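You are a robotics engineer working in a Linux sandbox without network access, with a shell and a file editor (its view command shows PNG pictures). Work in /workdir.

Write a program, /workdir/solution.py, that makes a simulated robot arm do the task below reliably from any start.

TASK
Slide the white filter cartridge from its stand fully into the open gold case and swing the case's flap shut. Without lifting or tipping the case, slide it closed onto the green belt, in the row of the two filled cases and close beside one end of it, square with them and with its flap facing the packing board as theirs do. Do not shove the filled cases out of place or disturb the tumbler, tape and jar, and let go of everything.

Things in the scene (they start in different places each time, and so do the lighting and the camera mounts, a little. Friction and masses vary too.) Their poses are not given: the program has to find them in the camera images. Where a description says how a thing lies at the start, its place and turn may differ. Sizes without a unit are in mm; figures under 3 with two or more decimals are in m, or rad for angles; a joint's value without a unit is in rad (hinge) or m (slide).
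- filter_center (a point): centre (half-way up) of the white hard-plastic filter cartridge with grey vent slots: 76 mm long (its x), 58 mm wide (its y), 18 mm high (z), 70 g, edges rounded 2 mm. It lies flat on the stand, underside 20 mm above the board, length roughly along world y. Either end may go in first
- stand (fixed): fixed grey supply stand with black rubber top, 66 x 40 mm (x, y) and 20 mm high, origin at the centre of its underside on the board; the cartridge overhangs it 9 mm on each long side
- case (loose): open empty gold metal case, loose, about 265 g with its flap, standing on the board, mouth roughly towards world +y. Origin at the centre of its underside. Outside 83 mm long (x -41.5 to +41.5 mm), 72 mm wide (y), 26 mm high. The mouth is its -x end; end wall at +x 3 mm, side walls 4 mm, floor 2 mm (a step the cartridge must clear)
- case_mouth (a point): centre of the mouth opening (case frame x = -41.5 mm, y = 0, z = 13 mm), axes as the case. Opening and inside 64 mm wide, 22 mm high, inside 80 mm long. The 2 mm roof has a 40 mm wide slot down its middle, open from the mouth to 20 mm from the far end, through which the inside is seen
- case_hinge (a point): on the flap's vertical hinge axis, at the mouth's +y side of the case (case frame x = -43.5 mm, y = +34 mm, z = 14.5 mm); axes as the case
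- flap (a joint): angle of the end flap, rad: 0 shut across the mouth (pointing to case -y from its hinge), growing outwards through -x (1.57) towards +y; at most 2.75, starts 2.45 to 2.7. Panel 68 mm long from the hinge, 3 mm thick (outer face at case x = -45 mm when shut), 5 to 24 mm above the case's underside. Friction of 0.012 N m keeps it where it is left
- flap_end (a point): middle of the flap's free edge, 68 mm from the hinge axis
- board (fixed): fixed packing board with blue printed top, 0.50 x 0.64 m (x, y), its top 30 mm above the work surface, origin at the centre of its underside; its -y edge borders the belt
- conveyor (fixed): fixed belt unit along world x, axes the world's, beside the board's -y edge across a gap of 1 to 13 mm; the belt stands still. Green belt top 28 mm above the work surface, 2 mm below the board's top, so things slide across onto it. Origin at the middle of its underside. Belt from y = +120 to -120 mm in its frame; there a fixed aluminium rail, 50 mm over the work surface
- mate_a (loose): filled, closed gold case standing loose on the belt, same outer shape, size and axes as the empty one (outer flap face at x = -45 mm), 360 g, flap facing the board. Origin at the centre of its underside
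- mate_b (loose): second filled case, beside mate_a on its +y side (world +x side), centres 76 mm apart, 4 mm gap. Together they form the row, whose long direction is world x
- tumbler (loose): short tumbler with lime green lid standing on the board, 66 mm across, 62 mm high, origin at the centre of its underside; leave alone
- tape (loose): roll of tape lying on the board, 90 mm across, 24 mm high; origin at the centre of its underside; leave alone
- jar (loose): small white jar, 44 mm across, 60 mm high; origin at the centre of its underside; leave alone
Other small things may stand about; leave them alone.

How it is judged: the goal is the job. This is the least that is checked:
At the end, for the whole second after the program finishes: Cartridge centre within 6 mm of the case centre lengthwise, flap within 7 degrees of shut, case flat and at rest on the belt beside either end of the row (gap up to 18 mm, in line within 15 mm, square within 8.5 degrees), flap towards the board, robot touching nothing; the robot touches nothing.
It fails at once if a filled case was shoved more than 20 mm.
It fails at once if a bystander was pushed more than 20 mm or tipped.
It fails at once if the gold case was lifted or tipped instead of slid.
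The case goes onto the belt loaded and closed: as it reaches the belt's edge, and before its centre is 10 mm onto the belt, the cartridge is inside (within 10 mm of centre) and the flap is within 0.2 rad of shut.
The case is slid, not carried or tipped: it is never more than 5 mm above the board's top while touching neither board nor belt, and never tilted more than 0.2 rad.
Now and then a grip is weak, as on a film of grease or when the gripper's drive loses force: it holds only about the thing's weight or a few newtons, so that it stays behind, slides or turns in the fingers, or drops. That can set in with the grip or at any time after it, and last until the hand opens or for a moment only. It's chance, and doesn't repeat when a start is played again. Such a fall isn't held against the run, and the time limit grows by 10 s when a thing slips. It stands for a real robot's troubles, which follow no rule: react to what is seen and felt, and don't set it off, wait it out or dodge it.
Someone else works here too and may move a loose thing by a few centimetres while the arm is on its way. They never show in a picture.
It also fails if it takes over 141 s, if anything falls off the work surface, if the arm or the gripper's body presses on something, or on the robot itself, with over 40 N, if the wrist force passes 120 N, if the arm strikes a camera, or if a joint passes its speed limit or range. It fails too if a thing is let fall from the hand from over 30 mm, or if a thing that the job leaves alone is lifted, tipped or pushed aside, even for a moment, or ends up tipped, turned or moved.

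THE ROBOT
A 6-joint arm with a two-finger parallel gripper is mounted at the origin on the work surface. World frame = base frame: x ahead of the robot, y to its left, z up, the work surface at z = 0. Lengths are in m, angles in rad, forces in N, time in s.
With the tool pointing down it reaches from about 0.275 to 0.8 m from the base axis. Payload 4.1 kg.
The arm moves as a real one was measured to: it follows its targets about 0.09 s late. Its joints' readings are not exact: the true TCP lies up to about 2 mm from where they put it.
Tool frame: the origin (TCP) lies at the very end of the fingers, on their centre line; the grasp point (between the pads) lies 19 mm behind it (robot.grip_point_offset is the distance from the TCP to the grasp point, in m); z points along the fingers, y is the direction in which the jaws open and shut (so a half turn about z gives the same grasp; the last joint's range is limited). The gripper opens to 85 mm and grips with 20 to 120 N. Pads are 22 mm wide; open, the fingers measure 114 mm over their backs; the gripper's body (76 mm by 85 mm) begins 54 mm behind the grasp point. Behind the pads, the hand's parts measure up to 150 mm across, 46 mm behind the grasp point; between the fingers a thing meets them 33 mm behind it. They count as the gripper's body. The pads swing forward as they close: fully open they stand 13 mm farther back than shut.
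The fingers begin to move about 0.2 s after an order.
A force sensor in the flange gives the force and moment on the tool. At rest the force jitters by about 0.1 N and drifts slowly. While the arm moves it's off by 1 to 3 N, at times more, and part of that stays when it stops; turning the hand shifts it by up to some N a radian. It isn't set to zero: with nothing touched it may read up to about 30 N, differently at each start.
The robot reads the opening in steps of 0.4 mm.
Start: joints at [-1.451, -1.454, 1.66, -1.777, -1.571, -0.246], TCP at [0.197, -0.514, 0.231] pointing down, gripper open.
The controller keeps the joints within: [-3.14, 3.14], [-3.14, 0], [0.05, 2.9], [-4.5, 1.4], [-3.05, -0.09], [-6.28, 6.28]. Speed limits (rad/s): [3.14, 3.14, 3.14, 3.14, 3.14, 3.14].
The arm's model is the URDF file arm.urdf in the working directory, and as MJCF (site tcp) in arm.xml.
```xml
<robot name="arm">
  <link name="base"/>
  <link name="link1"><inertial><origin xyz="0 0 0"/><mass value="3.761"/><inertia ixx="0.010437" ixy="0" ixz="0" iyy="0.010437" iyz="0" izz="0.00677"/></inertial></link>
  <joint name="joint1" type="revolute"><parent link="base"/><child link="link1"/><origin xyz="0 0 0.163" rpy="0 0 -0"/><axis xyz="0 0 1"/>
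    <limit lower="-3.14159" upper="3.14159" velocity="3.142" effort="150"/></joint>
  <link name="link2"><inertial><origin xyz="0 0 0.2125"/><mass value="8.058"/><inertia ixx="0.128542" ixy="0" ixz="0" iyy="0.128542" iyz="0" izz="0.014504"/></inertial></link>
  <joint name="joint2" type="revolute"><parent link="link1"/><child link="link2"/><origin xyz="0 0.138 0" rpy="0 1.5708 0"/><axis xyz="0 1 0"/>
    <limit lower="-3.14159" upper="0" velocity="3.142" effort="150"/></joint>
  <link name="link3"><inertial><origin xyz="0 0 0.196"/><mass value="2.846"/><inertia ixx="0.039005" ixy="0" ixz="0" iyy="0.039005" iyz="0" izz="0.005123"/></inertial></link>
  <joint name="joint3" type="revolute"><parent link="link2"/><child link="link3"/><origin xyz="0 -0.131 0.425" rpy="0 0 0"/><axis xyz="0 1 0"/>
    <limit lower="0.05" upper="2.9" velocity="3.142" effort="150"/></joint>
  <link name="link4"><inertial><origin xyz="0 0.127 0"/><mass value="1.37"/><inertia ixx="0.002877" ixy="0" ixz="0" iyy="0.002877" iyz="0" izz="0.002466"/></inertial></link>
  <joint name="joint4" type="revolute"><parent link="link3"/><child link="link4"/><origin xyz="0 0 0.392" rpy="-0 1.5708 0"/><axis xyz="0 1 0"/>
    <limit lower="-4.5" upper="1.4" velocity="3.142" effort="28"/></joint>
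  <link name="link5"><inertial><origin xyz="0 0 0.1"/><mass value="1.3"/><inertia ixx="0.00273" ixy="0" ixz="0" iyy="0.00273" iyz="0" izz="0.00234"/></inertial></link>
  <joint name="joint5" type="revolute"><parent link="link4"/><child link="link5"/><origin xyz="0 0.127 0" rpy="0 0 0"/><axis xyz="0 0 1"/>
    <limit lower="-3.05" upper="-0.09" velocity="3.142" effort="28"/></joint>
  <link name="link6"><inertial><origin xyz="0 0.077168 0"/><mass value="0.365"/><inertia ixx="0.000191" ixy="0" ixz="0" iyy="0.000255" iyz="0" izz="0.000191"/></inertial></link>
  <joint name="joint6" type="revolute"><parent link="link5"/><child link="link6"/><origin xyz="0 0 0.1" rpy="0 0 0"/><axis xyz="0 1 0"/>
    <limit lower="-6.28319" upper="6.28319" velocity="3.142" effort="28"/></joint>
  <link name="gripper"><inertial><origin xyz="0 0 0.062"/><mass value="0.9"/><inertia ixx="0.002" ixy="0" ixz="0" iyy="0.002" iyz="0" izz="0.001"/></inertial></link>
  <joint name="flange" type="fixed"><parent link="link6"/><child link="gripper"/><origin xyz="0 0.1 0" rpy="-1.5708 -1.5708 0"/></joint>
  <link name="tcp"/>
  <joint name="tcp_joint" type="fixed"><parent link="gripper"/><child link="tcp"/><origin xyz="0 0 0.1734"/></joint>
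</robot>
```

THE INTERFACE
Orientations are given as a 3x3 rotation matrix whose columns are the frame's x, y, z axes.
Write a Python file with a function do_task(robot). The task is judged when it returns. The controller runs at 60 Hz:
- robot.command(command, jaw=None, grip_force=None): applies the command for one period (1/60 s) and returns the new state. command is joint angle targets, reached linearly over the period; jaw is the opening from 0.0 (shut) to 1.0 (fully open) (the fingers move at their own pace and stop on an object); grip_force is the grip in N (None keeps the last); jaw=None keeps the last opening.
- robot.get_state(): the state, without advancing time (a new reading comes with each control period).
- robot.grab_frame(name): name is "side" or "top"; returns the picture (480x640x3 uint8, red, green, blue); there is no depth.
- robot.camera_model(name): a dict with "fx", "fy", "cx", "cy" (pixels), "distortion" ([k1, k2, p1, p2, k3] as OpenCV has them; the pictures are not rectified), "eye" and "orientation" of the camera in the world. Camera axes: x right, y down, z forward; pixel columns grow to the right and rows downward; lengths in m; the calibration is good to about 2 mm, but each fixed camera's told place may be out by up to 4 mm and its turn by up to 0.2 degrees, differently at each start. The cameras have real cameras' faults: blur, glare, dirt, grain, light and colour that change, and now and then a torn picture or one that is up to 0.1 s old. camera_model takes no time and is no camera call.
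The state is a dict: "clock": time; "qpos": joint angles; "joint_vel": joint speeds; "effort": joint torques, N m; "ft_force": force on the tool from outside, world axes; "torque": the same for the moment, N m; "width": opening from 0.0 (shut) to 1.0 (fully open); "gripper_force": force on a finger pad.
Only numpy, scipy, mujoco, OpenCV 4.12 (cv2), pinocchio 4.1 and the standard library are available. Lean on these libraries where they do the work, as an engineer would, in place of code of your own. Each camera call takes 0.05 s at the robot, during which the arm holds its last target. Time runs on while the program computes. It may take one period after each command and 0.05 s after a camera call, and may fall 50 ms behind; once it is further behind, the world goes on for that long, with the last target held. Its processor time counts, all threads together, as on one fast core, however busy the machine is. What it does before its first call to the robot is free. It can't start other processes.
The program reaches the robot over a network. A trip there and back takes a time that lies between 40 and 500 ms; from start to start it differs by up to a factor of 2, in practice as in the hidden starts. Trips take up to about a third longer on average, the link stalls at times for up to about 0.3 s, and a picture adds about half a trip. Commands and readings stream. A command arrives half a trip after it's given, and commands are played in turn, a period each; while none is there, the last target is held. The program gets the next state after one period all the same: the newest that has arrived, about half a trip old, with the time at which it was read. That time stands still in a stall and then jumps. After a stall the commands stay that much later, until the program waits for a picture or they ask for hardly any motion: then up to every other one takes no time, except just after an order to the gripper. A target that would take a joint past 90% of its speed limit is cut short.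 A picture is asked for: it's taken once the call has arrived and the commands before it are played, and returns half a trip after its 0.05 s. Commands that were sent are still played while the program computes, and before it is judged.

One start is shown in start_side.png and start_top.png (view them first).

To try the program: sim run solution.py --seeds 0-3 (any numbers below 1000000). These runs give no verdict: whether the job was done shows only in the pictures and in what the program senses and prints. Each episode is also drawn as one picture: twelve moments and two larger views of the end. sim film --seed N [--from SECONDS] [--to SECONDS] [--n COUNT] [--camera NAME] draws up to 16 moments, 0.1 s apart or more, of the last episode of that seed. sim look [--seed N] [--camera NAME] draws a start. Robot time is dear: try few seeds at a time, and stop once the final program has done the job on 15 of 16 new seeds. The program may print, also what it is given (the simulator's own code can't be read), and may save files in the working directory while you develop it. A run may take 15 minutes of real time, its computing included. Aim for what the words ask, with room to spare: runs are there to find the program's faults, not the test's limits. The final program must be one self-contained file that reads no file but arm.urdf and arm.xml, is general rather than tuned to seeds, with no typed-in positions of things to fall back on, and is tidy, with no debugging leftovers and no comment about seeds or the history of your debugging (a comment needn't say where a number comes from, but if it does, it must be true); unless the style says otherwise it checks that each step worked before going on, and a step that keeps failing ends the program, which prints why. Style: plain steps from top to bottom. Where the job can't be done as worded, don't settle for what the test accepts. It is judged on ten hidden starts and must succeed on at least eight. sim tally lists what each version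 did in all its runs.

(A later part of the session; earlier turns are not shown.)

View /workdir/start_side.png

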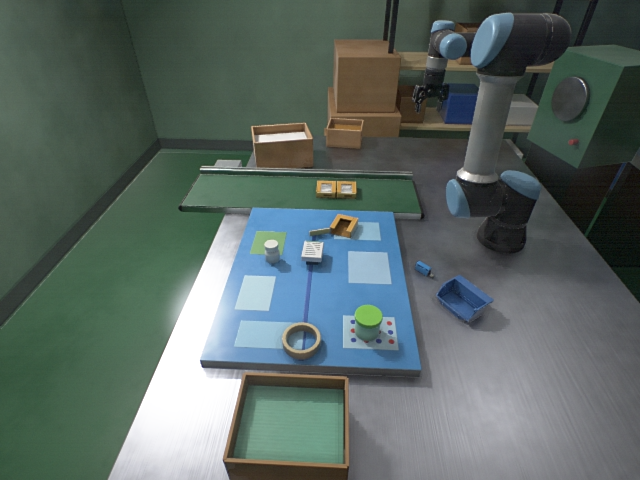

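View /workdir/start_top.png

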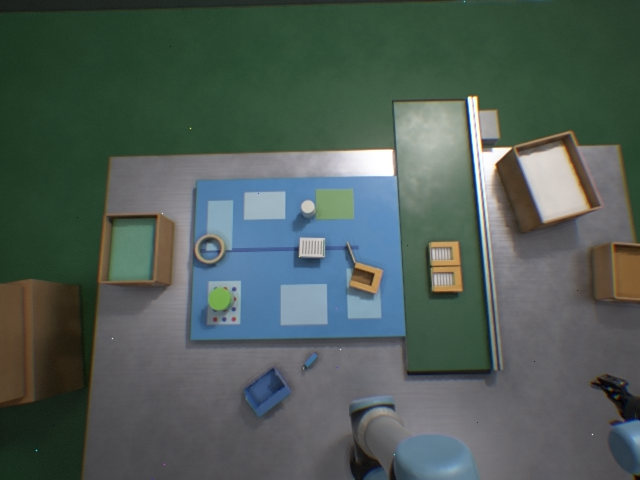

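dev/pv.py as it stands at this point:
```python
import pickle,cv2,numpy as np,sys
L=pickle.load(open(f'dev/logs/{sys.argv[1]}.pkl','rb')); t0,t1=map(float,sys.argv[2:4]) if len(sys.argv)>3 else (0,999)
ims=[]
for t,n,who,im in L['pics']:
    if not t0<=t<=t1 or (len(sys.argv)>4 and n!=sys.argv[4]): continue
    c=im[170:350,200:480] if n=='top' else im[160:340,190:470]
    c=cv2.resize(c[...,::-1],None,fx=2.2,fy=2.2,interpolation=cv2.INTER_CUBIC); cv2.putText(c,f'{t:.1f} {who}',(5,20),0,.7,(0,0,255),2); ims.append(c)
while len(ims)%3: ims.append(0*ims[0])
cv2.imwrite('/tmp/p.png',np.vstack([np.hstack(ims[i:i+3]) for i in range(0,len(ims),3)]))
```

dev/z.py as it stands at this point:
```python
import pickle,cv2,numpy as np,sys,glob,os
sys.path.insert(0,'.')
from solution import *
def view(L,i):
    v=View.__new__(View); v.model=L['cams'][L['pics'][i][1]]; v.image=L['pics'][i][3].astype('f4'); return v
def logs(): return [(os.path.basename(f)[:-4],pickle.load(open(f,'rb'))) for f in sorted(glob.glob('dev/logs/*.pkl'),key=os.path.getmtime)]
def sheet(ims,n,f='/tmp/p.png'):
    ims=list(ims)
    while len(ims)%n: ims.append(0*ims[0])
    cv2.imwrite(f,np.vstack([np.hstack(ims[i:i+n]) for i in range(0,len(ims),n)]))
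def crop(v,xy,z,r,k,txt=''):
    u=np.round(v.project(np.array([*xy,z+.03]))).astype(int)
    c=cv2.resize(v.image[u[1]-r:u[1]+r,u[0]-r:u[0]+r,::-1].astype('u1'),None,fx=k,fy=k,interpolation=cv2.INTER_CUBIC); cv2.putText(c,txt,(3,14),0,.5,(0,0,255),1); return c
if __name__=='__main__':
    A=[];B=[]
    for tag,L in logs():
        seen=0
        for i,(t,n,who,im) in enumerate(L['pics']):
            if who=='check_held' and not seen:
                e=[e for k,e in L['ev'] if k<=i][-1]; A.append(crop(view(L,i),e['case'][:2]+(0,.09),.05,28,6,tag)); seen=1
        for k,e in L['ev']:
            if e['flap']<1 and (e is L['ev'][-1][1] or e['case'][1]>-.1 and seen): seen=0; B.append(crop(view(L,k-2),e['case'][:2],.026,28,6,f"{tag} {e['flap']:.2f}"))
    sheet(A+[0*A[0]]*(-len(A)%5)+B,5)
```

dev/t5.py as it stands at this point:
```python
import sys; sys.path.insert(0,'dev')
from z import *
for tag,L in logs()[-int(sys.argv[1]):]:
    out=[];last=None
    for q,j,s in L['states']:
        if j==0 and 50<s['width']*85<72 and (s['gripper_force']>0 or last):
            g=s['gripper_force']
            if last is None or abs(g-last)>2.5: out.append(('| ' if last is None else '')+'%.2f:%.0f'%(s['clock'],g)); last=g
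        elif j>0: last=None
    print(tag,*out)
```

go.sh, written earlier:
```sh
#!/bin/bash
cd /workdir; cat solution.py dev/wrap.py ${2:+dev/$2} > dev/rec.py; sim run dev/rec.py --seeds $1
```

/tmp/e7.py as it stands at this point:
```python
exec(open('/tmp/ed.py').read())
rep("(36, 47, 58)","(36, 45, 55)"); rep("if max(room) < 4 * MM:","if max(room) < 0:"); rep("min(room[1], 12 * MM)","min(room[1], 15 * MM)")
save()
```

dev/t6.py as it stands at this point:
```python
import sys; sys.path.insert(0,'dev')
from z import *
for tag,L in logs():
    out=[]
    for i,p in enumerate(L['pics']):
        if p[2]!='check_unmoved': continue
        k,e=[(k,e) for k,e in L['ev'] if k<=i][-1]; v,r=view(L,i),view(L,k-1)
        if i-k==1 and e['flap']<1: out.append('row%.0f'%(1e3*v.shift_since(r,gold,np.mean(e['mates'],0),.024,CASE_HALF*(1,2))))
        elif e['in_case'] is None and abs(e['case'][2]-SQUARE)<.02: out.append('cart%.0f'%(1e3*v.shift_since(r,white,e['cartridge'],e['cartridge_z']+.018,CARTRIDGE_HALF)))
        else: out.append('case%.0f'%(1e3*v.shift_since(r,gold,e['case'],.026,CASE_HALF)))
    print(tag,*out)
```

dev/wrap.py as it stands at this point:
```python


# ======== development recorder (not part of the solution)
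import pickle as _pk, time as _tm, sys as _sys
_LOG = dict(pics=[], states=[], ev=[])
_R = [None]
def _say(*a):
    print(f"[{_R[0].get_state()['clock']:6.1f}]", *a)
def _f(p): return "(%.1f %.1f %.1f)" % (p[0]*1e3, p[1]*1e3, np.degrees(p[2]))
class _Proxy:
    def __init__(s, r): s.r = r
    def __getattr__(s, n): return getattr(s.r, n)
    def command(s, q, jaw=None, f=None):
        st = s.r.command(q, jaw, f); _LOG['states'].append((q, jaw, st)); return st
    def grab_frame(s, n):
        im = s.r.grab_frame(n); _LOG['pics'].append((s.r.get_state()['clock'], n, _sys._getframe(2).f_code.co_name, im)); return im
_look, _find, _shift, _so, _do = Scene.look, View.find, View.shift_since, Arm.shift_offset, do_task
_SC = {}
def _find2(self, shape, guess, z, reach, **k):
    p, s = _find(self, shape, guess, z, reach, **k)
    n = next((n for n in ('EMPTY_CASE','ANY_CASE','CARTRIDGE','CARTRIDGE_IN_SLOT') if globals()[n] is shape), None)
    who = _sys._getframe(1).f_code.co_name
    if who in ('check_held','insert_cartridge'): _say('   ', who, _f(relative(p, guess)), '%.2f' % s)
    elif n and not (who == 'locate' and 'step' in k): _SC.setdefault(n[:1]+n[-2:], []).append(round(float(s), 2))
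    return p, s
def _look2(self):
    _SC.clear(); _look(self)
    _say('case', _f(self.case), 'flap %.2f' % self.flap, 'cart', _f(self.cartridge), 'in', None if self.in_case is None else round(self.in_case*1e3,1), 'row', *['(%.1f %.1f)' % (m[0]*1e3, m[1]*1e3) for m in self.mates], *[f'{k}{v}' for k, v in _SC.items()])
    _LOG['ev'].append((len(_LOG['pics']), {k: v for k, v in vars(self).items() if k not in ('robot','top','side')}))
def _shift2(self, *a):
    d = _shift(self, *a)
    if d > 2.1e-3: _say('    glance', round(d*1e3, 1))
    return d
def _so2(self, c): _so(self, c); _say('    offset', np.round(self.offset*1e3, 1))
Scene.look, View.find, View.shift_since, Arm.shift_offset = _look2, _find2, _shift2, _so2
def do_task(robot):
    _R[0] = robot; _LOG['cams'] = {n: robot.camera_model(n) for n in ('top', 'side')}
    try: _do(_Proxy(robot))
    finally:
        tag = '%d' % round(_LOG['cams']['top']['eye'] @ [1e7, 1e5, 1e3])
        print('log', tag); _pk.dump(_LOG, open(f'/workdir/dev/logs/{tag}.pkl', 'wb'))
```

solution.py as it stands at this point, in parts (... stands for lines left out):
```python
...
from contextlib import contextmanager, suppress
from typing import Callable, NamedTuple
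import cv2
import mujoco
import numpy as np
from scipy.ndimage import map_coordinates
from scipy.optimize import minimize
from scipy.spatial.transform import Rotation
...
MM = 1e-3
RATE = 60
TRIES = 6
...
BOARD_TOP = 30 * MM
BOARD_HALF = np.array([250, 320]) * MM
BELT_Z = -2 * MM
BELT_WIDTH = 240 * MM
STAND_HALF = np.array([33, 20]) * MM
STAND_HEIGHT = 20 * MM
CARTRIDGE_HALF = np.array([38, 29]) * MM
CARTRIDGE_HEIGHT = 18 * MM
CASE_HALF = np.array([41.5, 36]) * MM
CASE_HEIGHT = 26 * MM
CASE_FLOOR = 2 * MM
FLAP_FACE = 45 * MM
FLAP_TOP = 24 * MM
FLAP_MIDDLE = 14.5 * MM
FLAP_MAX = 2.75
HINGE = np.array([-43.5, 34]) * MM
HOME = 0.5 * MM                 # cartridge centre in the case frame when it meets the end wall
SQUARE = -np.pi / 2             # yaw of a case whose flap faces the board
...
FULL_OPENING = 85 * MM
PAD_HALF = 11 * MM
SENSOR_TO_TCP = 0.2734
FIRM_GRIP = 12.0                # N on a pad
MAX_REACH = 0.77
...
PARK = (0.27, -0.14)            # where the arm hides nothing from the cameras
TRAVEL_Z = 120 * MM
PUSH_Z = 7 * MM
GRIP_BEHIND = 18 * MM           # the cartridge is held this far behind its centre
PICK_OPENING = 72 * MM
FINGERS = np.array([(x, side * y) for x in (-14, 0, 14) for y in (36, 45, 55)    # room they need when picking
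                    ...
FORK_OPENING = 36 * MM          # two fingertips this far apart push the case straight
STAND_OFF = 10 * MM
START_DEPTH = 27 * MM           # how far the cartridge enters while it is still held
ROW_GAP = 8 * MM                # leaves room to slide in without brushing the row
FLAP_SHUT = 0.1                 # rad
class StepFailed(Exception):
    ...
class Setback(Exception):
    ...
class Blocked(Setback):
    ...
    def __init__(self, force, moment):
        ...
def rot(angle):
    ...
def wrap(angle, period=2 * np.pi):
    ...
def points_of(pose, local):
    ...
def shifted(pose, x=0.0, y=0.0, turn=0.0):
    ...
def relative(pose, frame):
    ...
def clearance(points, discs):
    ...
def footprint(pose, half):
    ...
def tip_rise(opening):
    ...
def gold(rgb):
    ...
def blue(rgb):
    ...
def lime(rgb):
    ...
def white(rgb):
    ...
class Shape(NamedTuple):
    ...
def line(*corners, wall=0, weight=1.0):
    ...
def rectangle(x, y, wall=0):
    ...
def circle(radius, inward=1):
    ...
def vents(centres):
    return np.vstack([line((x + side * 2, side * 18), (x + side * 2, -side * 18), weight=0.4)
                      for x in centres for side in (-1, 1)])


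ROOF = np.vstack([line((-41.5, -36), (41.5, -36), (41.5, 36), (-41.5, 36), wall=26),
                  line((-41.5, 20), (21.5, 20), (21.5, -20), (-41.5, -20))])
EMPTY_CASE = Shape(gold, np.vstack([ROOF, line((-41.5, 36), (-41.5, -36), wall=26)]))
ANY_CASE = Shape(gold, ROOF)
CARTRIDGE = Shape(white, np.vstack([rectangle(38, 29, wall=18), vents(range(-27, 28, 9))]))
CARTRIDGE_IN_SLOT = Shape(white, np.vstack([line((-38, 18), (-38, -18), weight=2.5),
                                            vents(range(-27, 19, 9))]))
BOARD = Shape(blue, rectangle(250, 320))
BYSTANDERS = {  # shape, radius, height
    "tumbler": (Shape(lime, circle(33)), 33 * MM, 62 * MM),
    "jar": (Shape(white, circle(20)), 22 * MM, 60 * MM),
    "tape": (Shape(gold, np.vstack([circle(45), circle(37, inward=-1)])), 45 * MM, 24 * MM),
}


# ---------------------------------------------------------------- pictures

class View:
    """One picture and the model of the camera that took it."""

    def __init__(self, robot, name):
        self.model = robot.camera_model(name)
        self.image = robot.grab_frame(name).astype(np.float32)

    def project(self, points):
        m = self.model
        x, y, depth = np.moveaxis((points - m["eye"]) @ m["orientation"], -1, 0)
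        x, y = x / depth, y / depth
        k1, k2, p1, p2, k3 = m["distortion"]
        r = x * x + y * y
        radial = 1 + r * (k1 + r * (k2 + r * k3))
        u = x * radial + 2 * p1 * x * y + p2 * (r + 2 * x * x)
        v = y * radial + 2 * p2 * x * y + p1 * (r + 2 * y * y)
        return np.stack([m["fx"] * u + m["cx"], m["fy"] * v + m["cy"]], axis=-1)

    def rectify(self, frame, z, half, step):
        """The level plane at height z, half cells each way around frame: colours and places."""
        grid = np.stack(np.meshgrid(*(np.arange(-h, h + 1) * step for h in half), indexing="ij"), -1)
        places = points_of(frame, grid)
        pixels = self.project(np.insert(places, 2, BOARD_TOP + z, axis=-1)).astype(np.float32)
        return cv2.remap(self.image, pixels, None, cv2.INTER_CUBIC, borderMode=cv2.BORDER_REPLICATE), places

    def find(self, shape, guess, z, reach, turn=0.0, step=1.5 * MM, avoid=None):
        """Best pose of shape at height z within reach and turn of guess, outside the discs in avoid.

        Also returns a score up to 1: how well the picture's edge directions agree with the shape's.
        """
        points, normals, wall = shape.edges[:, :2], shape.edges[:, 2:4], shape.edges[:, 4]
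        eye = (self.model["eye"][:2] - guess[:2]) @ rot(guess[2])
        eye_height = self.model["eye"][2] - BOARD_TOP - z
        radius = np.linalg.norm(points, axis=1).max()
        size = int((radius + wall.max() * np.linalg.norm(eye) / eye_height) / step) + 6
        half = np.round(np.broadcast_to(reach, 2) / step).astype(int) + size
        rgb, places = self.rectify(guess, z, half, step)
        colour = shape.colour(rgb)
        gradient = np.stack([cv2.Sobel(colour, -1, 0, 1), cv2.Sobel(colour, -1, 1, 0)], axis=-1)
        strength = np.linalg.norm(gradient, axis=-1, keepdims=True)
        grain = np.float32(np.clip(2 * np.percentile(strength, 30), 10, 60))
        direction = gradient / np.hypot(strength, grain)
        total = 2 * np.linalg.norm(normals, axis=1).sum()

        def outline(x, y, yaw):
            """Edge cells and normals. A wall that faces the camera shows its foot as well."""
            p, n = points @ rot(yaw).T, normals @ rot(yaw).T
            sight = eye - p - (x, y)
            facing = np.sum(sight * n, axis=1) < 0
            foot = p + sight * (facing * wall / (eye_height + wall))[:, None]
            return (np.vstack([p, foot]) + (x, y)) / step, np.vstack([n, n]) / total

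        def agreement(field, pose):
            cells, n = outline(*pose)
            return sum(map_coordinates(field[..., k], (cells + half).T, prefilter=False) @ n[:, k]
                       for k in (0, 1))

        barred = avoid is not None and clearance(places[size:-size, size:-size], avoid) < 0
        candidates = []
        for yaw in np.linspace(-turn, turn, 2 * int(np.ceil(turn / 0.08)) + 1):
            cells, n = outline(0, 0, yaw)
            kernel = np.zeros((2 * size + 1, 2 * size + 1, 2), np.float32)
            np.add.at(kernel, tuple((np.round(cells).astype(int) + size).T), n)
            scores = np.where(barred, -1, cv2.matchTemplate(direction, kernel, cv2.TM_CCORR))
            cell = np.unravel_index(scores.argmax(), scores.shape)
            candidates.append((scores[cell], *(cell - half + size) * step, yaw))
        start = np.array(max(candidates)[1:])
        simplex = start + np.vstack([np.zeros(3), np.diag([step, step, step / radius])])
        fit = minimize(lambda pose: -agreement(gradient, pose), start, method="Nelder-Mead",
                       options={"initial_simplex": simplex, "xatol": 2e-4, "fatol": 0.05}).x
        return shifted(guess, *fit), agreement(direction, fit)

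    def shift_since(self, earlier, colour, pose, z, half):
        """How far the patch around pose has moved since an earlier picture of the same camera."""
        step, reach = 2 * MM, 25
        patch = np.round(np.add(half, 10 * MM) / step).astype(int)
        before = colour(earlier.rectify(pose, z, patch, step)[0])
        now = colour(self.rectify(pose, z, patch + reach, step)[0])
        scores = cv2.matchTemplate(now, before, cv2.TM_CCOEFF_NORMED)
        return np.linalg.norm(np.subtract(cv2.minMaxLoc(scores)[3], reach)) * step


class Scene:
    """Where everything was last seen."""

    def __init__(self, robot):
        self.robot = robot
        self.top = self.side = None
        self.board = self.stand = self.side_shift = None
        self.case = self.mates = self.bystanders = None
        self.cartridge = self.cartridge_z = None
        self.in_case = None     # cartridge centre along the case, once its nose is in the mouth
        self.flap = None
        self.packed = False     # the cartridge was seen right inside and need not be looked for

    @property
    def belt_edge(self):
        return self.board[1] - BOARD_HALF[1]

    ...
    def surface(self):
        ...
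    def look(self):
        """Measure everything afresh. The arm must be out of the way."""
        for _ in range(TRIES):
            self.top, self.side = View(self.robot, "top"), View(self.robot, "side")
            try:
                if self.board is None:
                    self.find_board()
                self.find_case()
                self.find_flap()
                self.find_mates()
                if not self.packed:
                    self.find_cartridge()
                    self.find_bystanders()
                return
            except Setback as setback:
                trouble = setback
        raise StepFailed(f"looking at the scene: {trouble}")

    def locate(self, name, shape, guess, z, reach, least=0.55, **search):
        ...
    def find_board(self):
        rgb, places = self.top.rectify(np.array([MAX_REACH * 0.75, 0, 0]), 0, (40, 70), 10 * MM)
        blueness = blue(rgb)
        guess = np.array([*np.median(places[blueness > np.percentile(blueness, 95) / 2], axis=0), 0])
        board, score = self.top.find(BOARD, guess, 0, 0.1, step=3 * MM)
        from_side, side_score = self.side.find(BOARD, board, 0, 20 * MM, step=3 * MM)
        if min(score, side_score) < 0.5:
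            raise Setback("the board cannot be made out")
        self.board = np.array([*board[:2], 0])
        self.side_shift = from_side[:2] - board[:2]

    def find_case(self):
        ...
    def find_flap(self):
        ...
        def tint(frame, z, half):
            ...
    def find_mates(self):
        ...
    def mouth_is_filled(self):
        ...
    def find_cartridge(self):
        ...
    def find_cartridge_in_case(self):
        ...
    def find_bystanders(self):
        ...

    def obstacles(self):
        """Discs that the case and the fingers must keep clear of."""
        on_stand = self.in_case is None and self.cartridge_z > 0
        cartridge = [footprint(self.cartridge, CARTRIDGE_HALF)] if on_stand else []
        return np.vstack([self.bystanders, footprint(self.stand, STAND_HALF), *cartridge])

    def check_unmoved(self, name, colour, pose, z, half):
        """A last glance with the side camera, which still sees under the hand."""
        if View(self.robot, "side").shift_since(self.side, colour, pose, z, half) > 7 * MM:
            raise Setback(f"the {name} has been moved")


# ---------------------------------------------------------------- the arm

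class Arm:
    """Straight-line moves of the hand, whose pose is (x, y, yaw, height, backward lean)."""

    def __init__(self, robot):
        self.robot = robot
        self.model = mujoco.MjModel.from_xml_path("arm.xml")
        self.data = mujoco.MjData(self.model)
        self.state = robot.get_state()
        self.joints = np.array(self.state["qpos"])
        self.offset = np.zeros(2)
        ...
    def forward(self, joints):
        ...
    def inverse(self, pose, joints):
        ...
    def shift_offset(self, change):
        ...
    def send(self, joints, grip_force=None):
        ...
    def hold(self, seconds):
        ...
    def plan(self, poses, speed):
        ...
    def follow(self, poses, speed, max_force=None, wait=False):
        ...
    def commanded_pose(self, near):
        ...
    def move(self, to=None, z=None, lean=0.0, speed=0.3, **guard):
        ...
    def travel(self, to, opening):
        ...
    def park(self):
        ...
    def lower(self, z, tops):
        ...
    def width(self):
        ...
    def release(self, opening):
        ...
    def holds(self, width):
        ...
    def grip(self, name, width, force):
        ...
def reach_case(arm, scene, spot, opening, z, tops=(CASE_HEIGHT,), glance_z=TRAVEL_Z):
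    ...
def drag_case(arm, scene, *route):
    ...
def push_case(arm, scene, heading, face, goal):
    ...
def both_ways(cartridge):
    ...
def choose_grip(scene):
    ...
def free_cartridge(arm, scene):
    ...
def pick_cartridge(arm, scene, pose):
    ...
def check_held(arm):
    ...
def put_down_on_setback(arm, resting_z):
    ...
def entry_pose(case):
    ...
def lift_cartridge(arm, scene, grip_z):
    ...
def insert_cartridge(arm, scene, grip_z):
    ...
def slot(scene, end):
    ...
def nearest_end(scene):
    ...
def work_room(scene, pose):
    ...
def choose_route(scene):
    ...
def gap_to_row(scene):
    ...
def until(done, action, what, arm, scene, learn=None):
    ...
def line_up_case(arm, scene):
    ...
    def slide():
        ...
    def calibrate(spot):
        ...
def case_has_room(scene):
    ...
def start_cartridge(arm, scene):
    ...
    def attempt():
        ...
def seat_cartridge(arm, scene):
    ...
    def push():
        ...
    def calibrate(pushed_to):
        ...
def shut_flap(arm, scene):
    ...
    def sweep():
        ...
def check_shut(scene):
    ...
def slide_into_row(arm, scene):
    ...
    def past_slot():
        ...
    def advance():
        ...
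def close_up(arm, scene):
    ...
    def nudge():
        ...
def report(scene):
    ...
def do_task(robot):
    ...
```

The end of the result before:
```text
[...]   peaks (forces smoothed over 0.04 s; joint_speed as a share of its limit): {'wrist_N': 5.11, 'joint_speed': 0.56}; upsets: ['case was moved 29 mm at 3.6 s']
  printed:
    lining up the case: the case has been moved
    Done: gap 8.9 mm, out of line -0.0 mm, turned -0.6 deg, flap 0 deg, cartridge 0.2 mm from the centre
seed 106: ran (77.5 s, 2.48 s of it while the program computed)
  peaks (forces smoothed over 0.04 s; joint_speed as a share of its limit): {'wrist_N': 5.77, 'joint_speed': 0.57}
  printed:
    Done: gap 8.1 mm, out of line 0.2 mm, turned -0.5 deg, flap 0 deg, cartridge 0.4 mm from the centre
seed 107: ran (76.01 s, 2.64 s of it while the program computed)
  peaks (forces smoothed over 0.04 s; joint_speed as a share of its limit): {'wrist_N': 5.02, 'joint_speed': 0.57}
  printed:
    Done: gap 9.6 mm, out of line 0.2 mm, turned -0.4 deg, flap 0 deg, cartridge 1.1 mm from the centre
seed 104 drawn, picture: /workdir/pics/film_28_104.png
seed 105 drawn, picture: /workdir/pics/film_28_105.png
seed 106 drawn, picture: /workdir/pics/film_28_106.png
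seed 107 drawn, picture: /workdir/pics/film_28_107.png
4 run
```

```bash
cd /workdir; echo 'TRIES = 1' > dev/inj3.py; dev/go.sh 104 inj3.py; t=$(ls -t dev/logs | head -1); python3 dev/pv.py ${t%.pkl}
```

View /tmp/p.png

```text
seed 104: ran (24.86 s, 2.41 s of it while the program computed)
  peaks (forces smoothed over 0.04 s; joint_speed as a share of its limit): {'wrist_N': 10.62, 'joint_speed': 0.49}
  printed:
    [   2.3] case (515.3 55.3 -95.1) flap 2.58 cart (463.3 388.4 -83.0) in None row (428.8 -225.6) (505.8 -225.6) ESE[0.97] ASE[0.95, 0.93] CGE[0.87, 0.85, 0.87]
    [   2.3]     offset [1.3 0.4]
    [  15.6] case (583.1 1.9 -90.3) flap 2.58 cart (463.3 388.4 -83.0) in None row (428.8 -225.6) (505.8 -225.6) ESE[0.97] ASE[0.95, 0.92] CGE[0.86, 0.88]
    [  15.6]     offset [4.  0.4]
    [  18.6]     glance 53.7
    starting the cartridge: the cartridge has been moved
    [  23.3] case (583.0 1.9 -90.2) flap 2.58 cart (463.3 388.4 -83.0) in None row (428.7 -225.7) (505.8 -225.6) ESE[0.97] ASE[0.95, 0.92] CGE[0.86, 0.88]
    Stopped: starting the cartridge: still not done after 1 tries (the cartridge has been moved)
    log 4211635
seed 104 drawn, picture: /workdir/pics/film_29_104.png
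1 run
```

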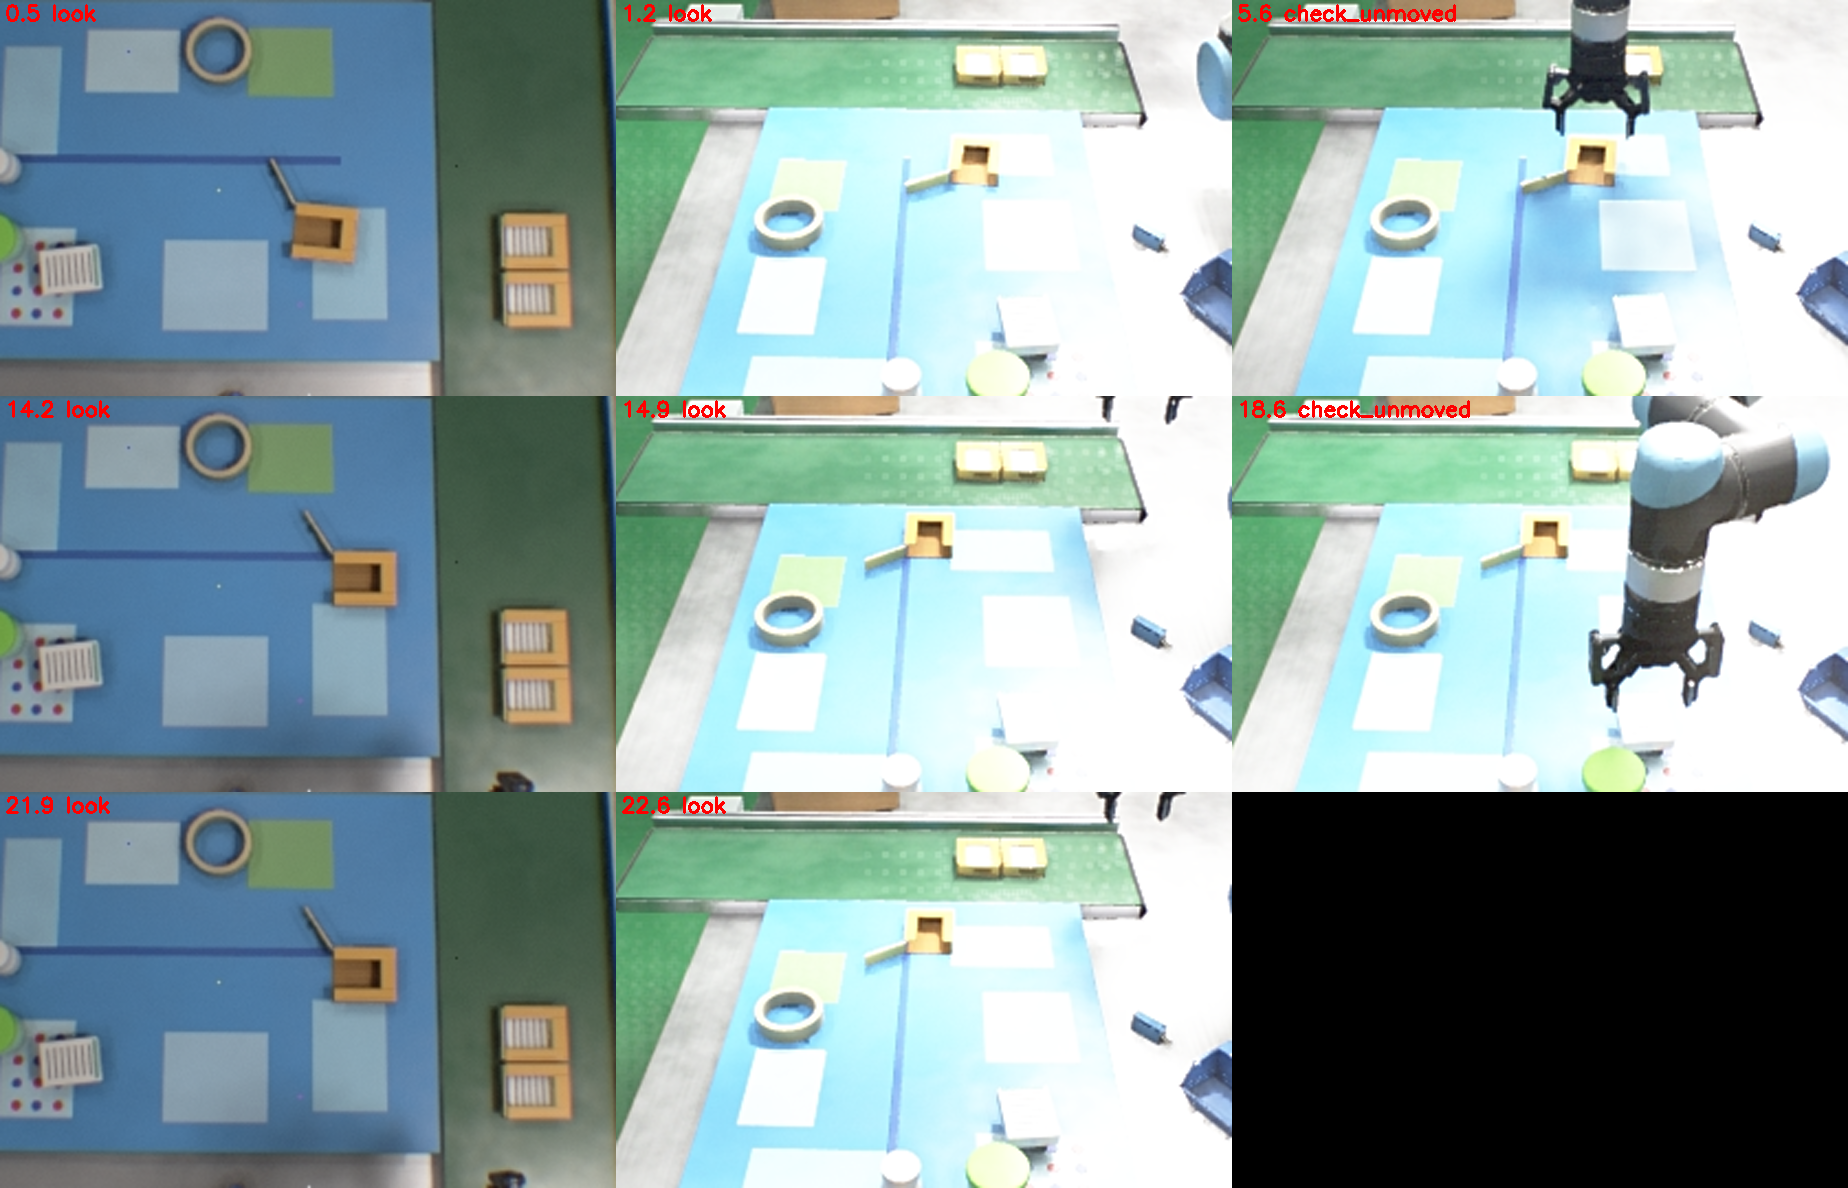

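```bash
cd /workdir; cat > /tmp/e10.py <<'E'
exec(open('/tmp/ed.py').read())
rep('''        """How far the patch around pose has moved since an earlier picture of the same camera."""''',
'''        """How far the patch around pose has moved since an earlier picture, and how well it matches there."""''')
rep('''        scores = cv2.matchTemplate(now, before, cv2.TM_CCOEFF_NORMED)
        return np.linalg.norm(np.subtract(cv2.minMaxLoc(scores)[3], reach)) * step
''','''        _, score, _, cell = cv2.minMaxLoc(cv2.matchTemplate(now, before, cv2.TM_CCOEFF_NORMED))
        return np.linalg.norm(np.subtract(cell, reach)) * step, score
''')
func('check_unmoved','''
    def check_unmoved(self, name, colour, pose, z, half):
        """A last glance with the side camera, which still sees under the hand.

        Glare can fool it, so an alarm is not repeated for a thing seen at the same place again.
        """
        if any(np.linalg.norm(pose[:2] - place) < 3 * MM for place in self.alarms):
            return
        shift, score = View(self.robot, "side").shift_since(self.side, colour, pose, z, half)
        if shift > 7 * MM and score > 0.5:
            self.alarms.append(pose[:2])
            raise Setback(f"the {name} seems to have been moved")
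''','    ')
rep('''
    @property
    def belt_edge''','''        self.alarms = []        # places from which something seemed to have been moved

    @property
    def belt_edge''')
rep('''        if min(score, side_score) < 0.5:''','''        if score < 0.5:''')
rep("self.side_shift = from_side[:2] - board[:2]","self.side_shift = from_side[:2] - board[:2] if side_score > 0.5 else np.zeros(2)")
save()
E
python3 /tmp/e10.py; sed -i "s/    if d > 2.1e-3: _say('    glance', round(d\*1e3, 1))/    if d[0] > 2.1e-3: _say('    glance', d)/" dev/wrap.py
sed -i -E "s/%\.0f'%\(1e3\*(v\.shift_since\(.*\))\)\)$/%.0f:%.2f'%tuple(np.array([1e3,1])*\1))/" dev/t6.py; python3 dev/t6.py
```

```text
3971327 case0:0.98 cart2:0.58 case2:0.80 case0:1.00 case0:0.99 row2:0.74
3886120 case0:0.91 cart2:0.77 case0:0.80 case2:0.93 case3:0.86 case0:0.94 row3:0.73
3979494 case18:0.98 case0:0.99 cart0:0.87 case0:0.79 case0:1.00 case0:0.99 row2:0.83 case0:1.00
4110427 case26:0.94 case0:0.87 cart0:0.85 cart0:0.94 cart0:0.94 cart0:0.94 cart0:0.95
4069916 case34:0.90 case0:0.92 cart0:0.96 case0:0.80 case0:0.99 case0:0.99 case0:0.99 case0:0.99 case0:0.99
4191526 case16:0.92 case0:0.93 cart0:0.77 case0:0.80 case0:1.00 case0:1.00 row0:0.76
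3950341 case0:0.94 cart0:0.82 case2:0.80 case2:0.95 case2:0.94 row0:0.70
4077666 case0:0.91 cart0:0.95 cart0:0.95 case0:0.71 case0:0.98 case0:1.00 row3:0.63
3961439 case22:0.91 case0:0.97 cart2:0.88 case0:0.80 case0:1.00 case0:0.98 case0:0.98 row2:0.79 case0:1.00
3962900 case34:0.95 case0:0.97 case0:0.98 cart0:0.92 cart3:0.80 case0:0.81 case2:0.89 case0:1.00 case0:1.00 row2:0.80
4236327 case0:0.97 cart0:0.92 cart0:0.90 cart0:0.99
3880938 case0:0.94 cart2:0.95 cart2:0.93
4211635 case0:0.92 cart54:0.71
```

```bash
cd /workdir; cat > /tmp/e11.py <<'E'
exec(open('/tmp/ed.py').read())
rep('''since an earlier picture, and how well it matches there."""''','''since an earlier picture of the same camera."""''')
rep('''        _, score, _, cell = cv2.minMaxLoc(cv2.matchTemplate(now, before, cv2.TM_CCOEFF_NORMED))
        return np.linalg.norm(np.subtract(cell, reach)) * step, score
''','''        scores = cv2.matchTemplate(now, before, cv2.TM_CCOEFF_NORMED)
        return np.linalg.norm(np.subtract(cv2.minMaxLoc(scores)[3], reach)) * step
''')
rep('''        shift, score = View(self.robot, "side").shift_since(self.side, colour, pose, z, half)
        if shift > 7 * MM and score > 0.5:
''','''        if View(self.robot, "side").shift_since(self.side, colour, pose, z, half) > 7 * MM:
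''')
save()
E
python3 /tmp/e11.py; sed -i "s/if d\[0\] > 2.1e-3/if d > 2.1e-3/" dev/wrap.py; for s in 104 33 27; do dev/go.sh $s | cut -c1-200; done
cat > dev/by.py <<'E'
import sys; sys.path.insert(0,'dev')
from z import *
for tag,L in logs():
    e=L['ev'][0][1]; out=[]
    for v in (view(L,0),view(L,L['ev'][-1][0]-2)):
        s=Scene(None); s.top=v; s.board=e['board']; s.find_bystanders(); out.append(np.array(s.bystanders)[:,:2])
    print(tag,'bystanders',np.round(np.linalg.norm(out[0]-out[1],axis=1)*1e3,1),'mates',np.round(np.linalg.norm((np.array(e['mates'])-L['ev'][-1][1]['mates'])[:,:2],axis=1)*1e3,1))
E
python3 dev/by.py
```

```text
seed 104: ran (113.17 s, 5.38 s of it while the program computed)
  peaks (forces smoothed over 0.04 s; joint_speed as a share of its limit): {'wrist_N': 10.42, 'joint_speed': 0.56}
  printed:
    [   2.7] case (515.3 55.3 -95.1) flap 2.58 cart (463.3 388.4 -83.0) in None row (428.8 -225.6) (505.8 -225.6) ESE[0.97] ASE[0.95, 0.93] CGE[0.87, 0.85, 0.87]
    [   2.7]     offset [1.3 0.4]
    [  16.1] case (582.9 2.1 -90.1) flap 2.61 cart (463.3 388.4 -83.0) in None row (428.8 -225.6) (505.8 -225.6) ESE[0.97] ASE[0.95, 0.92] CGE[0.86, 0.88]
    [  16.1]     offset [4.2 0.4]
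    [  19.2]     glance 0.053740115370177616
    starting the cartridge: the cartridge seems to have been moved
    [  23.8] case (582.9 2.1 -90.2) flap 2.58 cart (463.3 388.4 -83.0) in None row (428.8 -225.6) (505.8 -225.6) ESE[0.97] ASE[0.95, 0.92] CGE[0.86, 0.88]
    starting the cartridge: the cartridge has slipped
    [  38.0] case (582.9 2.1 -90.2) flap 2.61 cart (463.7 389.3 -83.4) in None row (428.7 -225.6) (505.8 -225.6) ESE[0.97] ASE[0.95, 0.92] CGE[0.86, 0.88]
    starting the cartridge: the cartridge has slipped
    [  52.1] case (582.9 2.1 -90.2) flap 2.58 cart (464.3 390.0 -83.7) in None row (428.7 -225.7) (505.8 -225.5) ESE[0.97] ASE[0.95, 0.93] CGE[0.85, 0.89]
    [  63.0]     insert_cartridge (-0.0 -0.0 0.1) 0.97
    [  70.9] case (582.9 2.4 -90.1) flap 2.61 cart (583.1 56.2 -90.7) in -53.8 row (428.8 -225.7) (505.8 -225.6) ESE[0.91] ASE[0.95, 0.92] COT[0.25, 0.94]
    [  83.4] case (582.8 -4.3 -90.3) flap 2.58 cart (583.7 -4.1 -89.8) in -0.2 row (428.8 -225.6) (505.8 -225.6) ASE[0.95, 0.95, 0.93] COT[0.82, 0.84]
    [  83.4]     offset [ 4.2 -1.6]
    [  96.2] case (582.9 -5.8 -89.6) flap 0.00 cart (583.7 -4.1 -89.8) in -0.2 row (428.7 -225.6) (505.8 -225.6) ASE[0.95, 0.95, 0.92]
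    [ 105.5]     glance 0.00447213595499958
    [ 111.5] case (583.4 -226.4 -90.1) flap 0.00 cart (583.7 -4.1 -89.8) in -0.2 row (428.8 -225.6) (505.5 -225.6) ASE[0.91, 0.95, 0.9]
    Done: gap 5.9 mm, out of line 0.8 mm, turned -0.1 deg, flap 0 deg, cartridge -0.2 mm from the centre
    log 4211635
seed 104 drawn, picture: /workdir/pics/film_30_104.png
1 run
seed 33: ran (78.58 s, 3.47 s of it while the program computed)
  peaks (forces smoothed over 0.04 s; joint_speed as a share of its limit): {'wrist_N': 10.53, 'joint_speed': 0.57}; upsets: ['case was moved 18 mm at 3.6 s']
  printed:
    [   1.8] case (538.2 80.7 -90.4) flap 2.67 cart (498.0 388.8 -81.1) in None row (464.1 -224.5) (541.7 -224.7) ESE[0.97] ASE[0.94, 0.94] CGE[0.92, 0.9, 0.92]
    [   1.8]     offset [-0.9  0.6]
    [   5.0]     glance 0.018439088914585774
    lining up the case: the case seems to have been moved
    [   8.6] case (556.4 83.6 -90.6) flap 2.64 cart (498.0 388.8 -81.1) in None row (464.1 -224.4) (541.7 -224.6) ESE[0.97] ASE[0.94, 0.94] CGE[0.9, 0.92]
    [  20.2] case (620.0 1.3 -90.0) flap 2.67 cart (498.0 388.8 -81.1) in None row (464.0 -224.5) (541.7 -224.7) ESE[0.98] ASE[0.95, 0.94] CGE[0.9, 0.93]
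    [  20.2]     offset [0.9 0.6]
    [  32.2]     insert_cartridge (-0.0 -0.1 -0.2) 0.97
    [  39.5] case (619.9 1.6 -89.8) flap 2.70 cart (620.4 55.4 -89.6) in -53.8 row (464.1 -224.4) (541.7 -224.7) ESE[0.9] ASE[0.95, 0.94] COT[0.22, 0.91]
    [  51.1] case (619.8 -6.9 -89.7) flap 2.67 cart (620.3 -6.4 -89.9) in -0.4 row (464.1 -224.4) (541.7 -224.6) ASE[0.96, 0.95, 0.94] COT[0.64, 0.69]
    [  51.1]     offset [0.9 0.1]
    [  63.1] case (619.9 -8.1 -89.1) flap 0.00 cart (620.3 -6.4 -89.9) in -0.4 row (464.1 -224.5) (541.7 -224.6) ASE[0.97, 0.95, 0.94]
    [  77.0] case (619.5 -226.2 -89.8) flap 0.00 cart (620.3 -6.4 -89.9) in -0.4 row (464.1 -224.4) (541.3 -224.6) ASE[0.84, 0.95, 0.89]
    Done: gap 6.2 mm, out of line 1.6 mm, turned 0.2 deg, flap 0 deg, cartridge -0.4 mm from the centre
    log 4178625
seed 33 drawn, picture: /workdir/pics/film_31_33.png
1 run
seed 27: ran (98.11 s, 4.45 s of it while the program computed)
  peaks (forces smoothed over 0.04 s; joint_speed as a share of its limit): {'wrist_N': 9.09, 'joint_speed': 0.57}; upsets: ['case was moved 32 mm at 4.3 s']
  printed:
    [   2.3] case (601.9 159.1 -68.7) flap 2.55 cart (550.4 325.6 -98.6) in None row (488.0 -223.4) (565.7 -223.5) ESE[0.97] ASE[0.96, 0.91] CGE[0.94, 0.9, 0.94]
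    [   2.3]     offset [-3.8  2.3]
    [   5.8]     glance 0.03162277660168379
    lining up the case: the case seems to have been moved
    [   9.9] case (575.0 177.4 -68.8) flap 2.55 cart (550.4 325.6 -98.6) in None row (488.0 -223.4) (565.7 -223.4) ESE[0.95] ASE[0.96, 0.9] CGE[0.9, 0.94]
    [  23.3] case (407.3 -2.8 -90.3) flap 2.55 cart (550.4 325.6 -98.6) in None row (488.0 -223.4) (565.7 -223.5) ESE[0.93] ASE[0.96, 0.9] CGE[0.9, 0.94]
    [  23.3]     offset [-3.1  2.3]
    starting the cartridge: the cartridge has slipped
    [  41.7] case (407.3 -2.8 -90.2) flap 2.55 cart (408.3 86.6 -90.8) in None row (488.0 -223.4) (565.7 -223.4) ESE[0.95] ASE[0.96, 0.9] CGE[0.92, 0.94]
    [  52.4]     insert_cartridge (0.1 0.0 0.1) 0.94
    [  59.5] case (407.3 -2.6 -90.2) flap 2.58 cart (407.1 50.8 -89.9) in -53.4 row (488.0 -223.4) (565.7 -223.4) ESE[0.91] ASE[0.96, 0.9] COT[0.16, 0.96]
    [  70.8] case (407.5 -11.6 -90.4) flap 2.58 cart (406.4 -11.6 -90.3) in -0.0 row (487.9 -223.4) (565.7 -223.4) ASE[0.96, 0.96, 0.9] COT[0.8, 0.82]
    [  70.8]     offset [-3.1  2.8]
    [  82.9] case (407.7 -12.4 -90.2) flap 0.00 cart (406.4 -11.6 -90.3) in -0.0 row (488.0 -223.4) (565.7 -223.4) ASE[0.97, 0.96, 0.9]
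    [  91.3]     glance 0.0028284271247461905
    [  96.5] case (407.3 -225.0 -90.7) flap 0.00 cart (406.4 -11.6 -90.3) in -0.0 row (487.9 -223.4) (565.7 -223.4) ASE[0.97, 0.95, 0.9]
    Done: gap 8.6 mm, out of line 1.6 mm, turned -0.7 deg, flap 0 deg, cartridge -0.0 mm from the centre
    log 3973390
seed 27 drawn, picture: /workdir/pics/film_32_27.png
1 run
3971327 bystanders [0. 0. 0.] mates [0.  0.4]
3886120 bystanders [0.2 0.2 0. ] mates [0.1 0.3]
3979494 bystanders [0.1 0.1 0.1] mates [0.2 0.5]
4110427 bystanders [0.1 0.  0. ] mates [0.1 0. ]
4069916 bystanders [  0.3 244.1   0.3] mates [0.2 0.1]
4191526 bystanders [0.1 0.  0.1] mates [0.1 0. ]
3950341 bystanders [  1.1 159.2   1.3] mates [0.1 0.5]
4077666 bystanders [0.  0.1 0. ] mates [0.1 0.3]
3961439 bystanders [0.1 0.2 0.1] mates [0.3 0.3]
3962900 bystanders [0.1 0.  0. ] mates [0.5 0. ]
4236327 bystanders [0.1 0.  0. ] mates [0. 0.]
3880938 bystanders [0.1 0.  0. ] mates [0.1 0.1]
4211635 bystanders [0.1 0.  0. ] mates [0.  0.3]
4178625 bystanders [0.1 0.  0. ] mates [0.  0.4]
3973390 bystanders [0. 0. 0.] mates [0.1 0. ]
```

```bash
cd /workdir; python3 dev/t5.py 3; cat > dev/t8.py <<'E'
import sys; sys.path.insert(0,'dev')
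from z import *
D=dict(logs()); ims=[]
for tag in ('4069916','3950341'):
    L=D[tag]; e=L['ev'][0][1]
    for k,_ in L['ev']:
        v=view(L,k-2); p,s=v.find(BYSTANDERS['jar'][0],e['board'],.06,BOARD_HALF,step=.002); print(tag,np.round(p[:2]*1e3),round(s,2))
        if k in (L['ev'][0][0],L['ev'][-1][0]):
            im=v.image.astype('u1')[...,::-1].copy(); cv2.circle(im,tuple(np.round(v.project(np.array([*p[:2],.09]))).astype(int)),12,(0,0,255)); ims.append(cv2.resize(im[150:370,170:500],None,fx=2.5,fy=2.5,interpolation=cv2.INTER_CUBIC))
sheet(ims,2)
E
python3 dev/t8.py
```

View /tmp/p.png

```text
4211635 | 9.37:1 9.38:22 | 29.54:1 29.56:33 30.40:27 30.42:14 30.50:40 | 43.69:30 43.71:33 44.76:15 44.77:11 44.79:6 44.83:39 | 57.86:0 57.88:33
4178625 | 14.12:21 | 27.10:2 27.12:30 27.15:33
3973390 | 15.71:1 15.72:24 | 29.38:0 29.39:33 31.23:27 31.24:13 31.29:39 | 48.88:32
4069916 [783. 119.] 0.76
4069916 [784. 119.] 0.73
4069916 [784. 119.] 0.72
4069916 [784. 119.] 0.72
4069916 [575.  -0.] 0.77
4069916 [574.   2.] 0.64
4069916 [575.  -3.] 0.79
4069916 [575.  -7.] 0.76
4069916 [575.  -4.] 0.66
4069916 [576.  -9.] 0.8
3950341 [608. 444.] 0.77
3950341 [450. 457.] 0.86
3950341 [449. 457.] 0.94
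3950341 [449. 457.] 0.9
3950341 [608. 443.] 0.76
3950341 [450. 458.] 0.79
```

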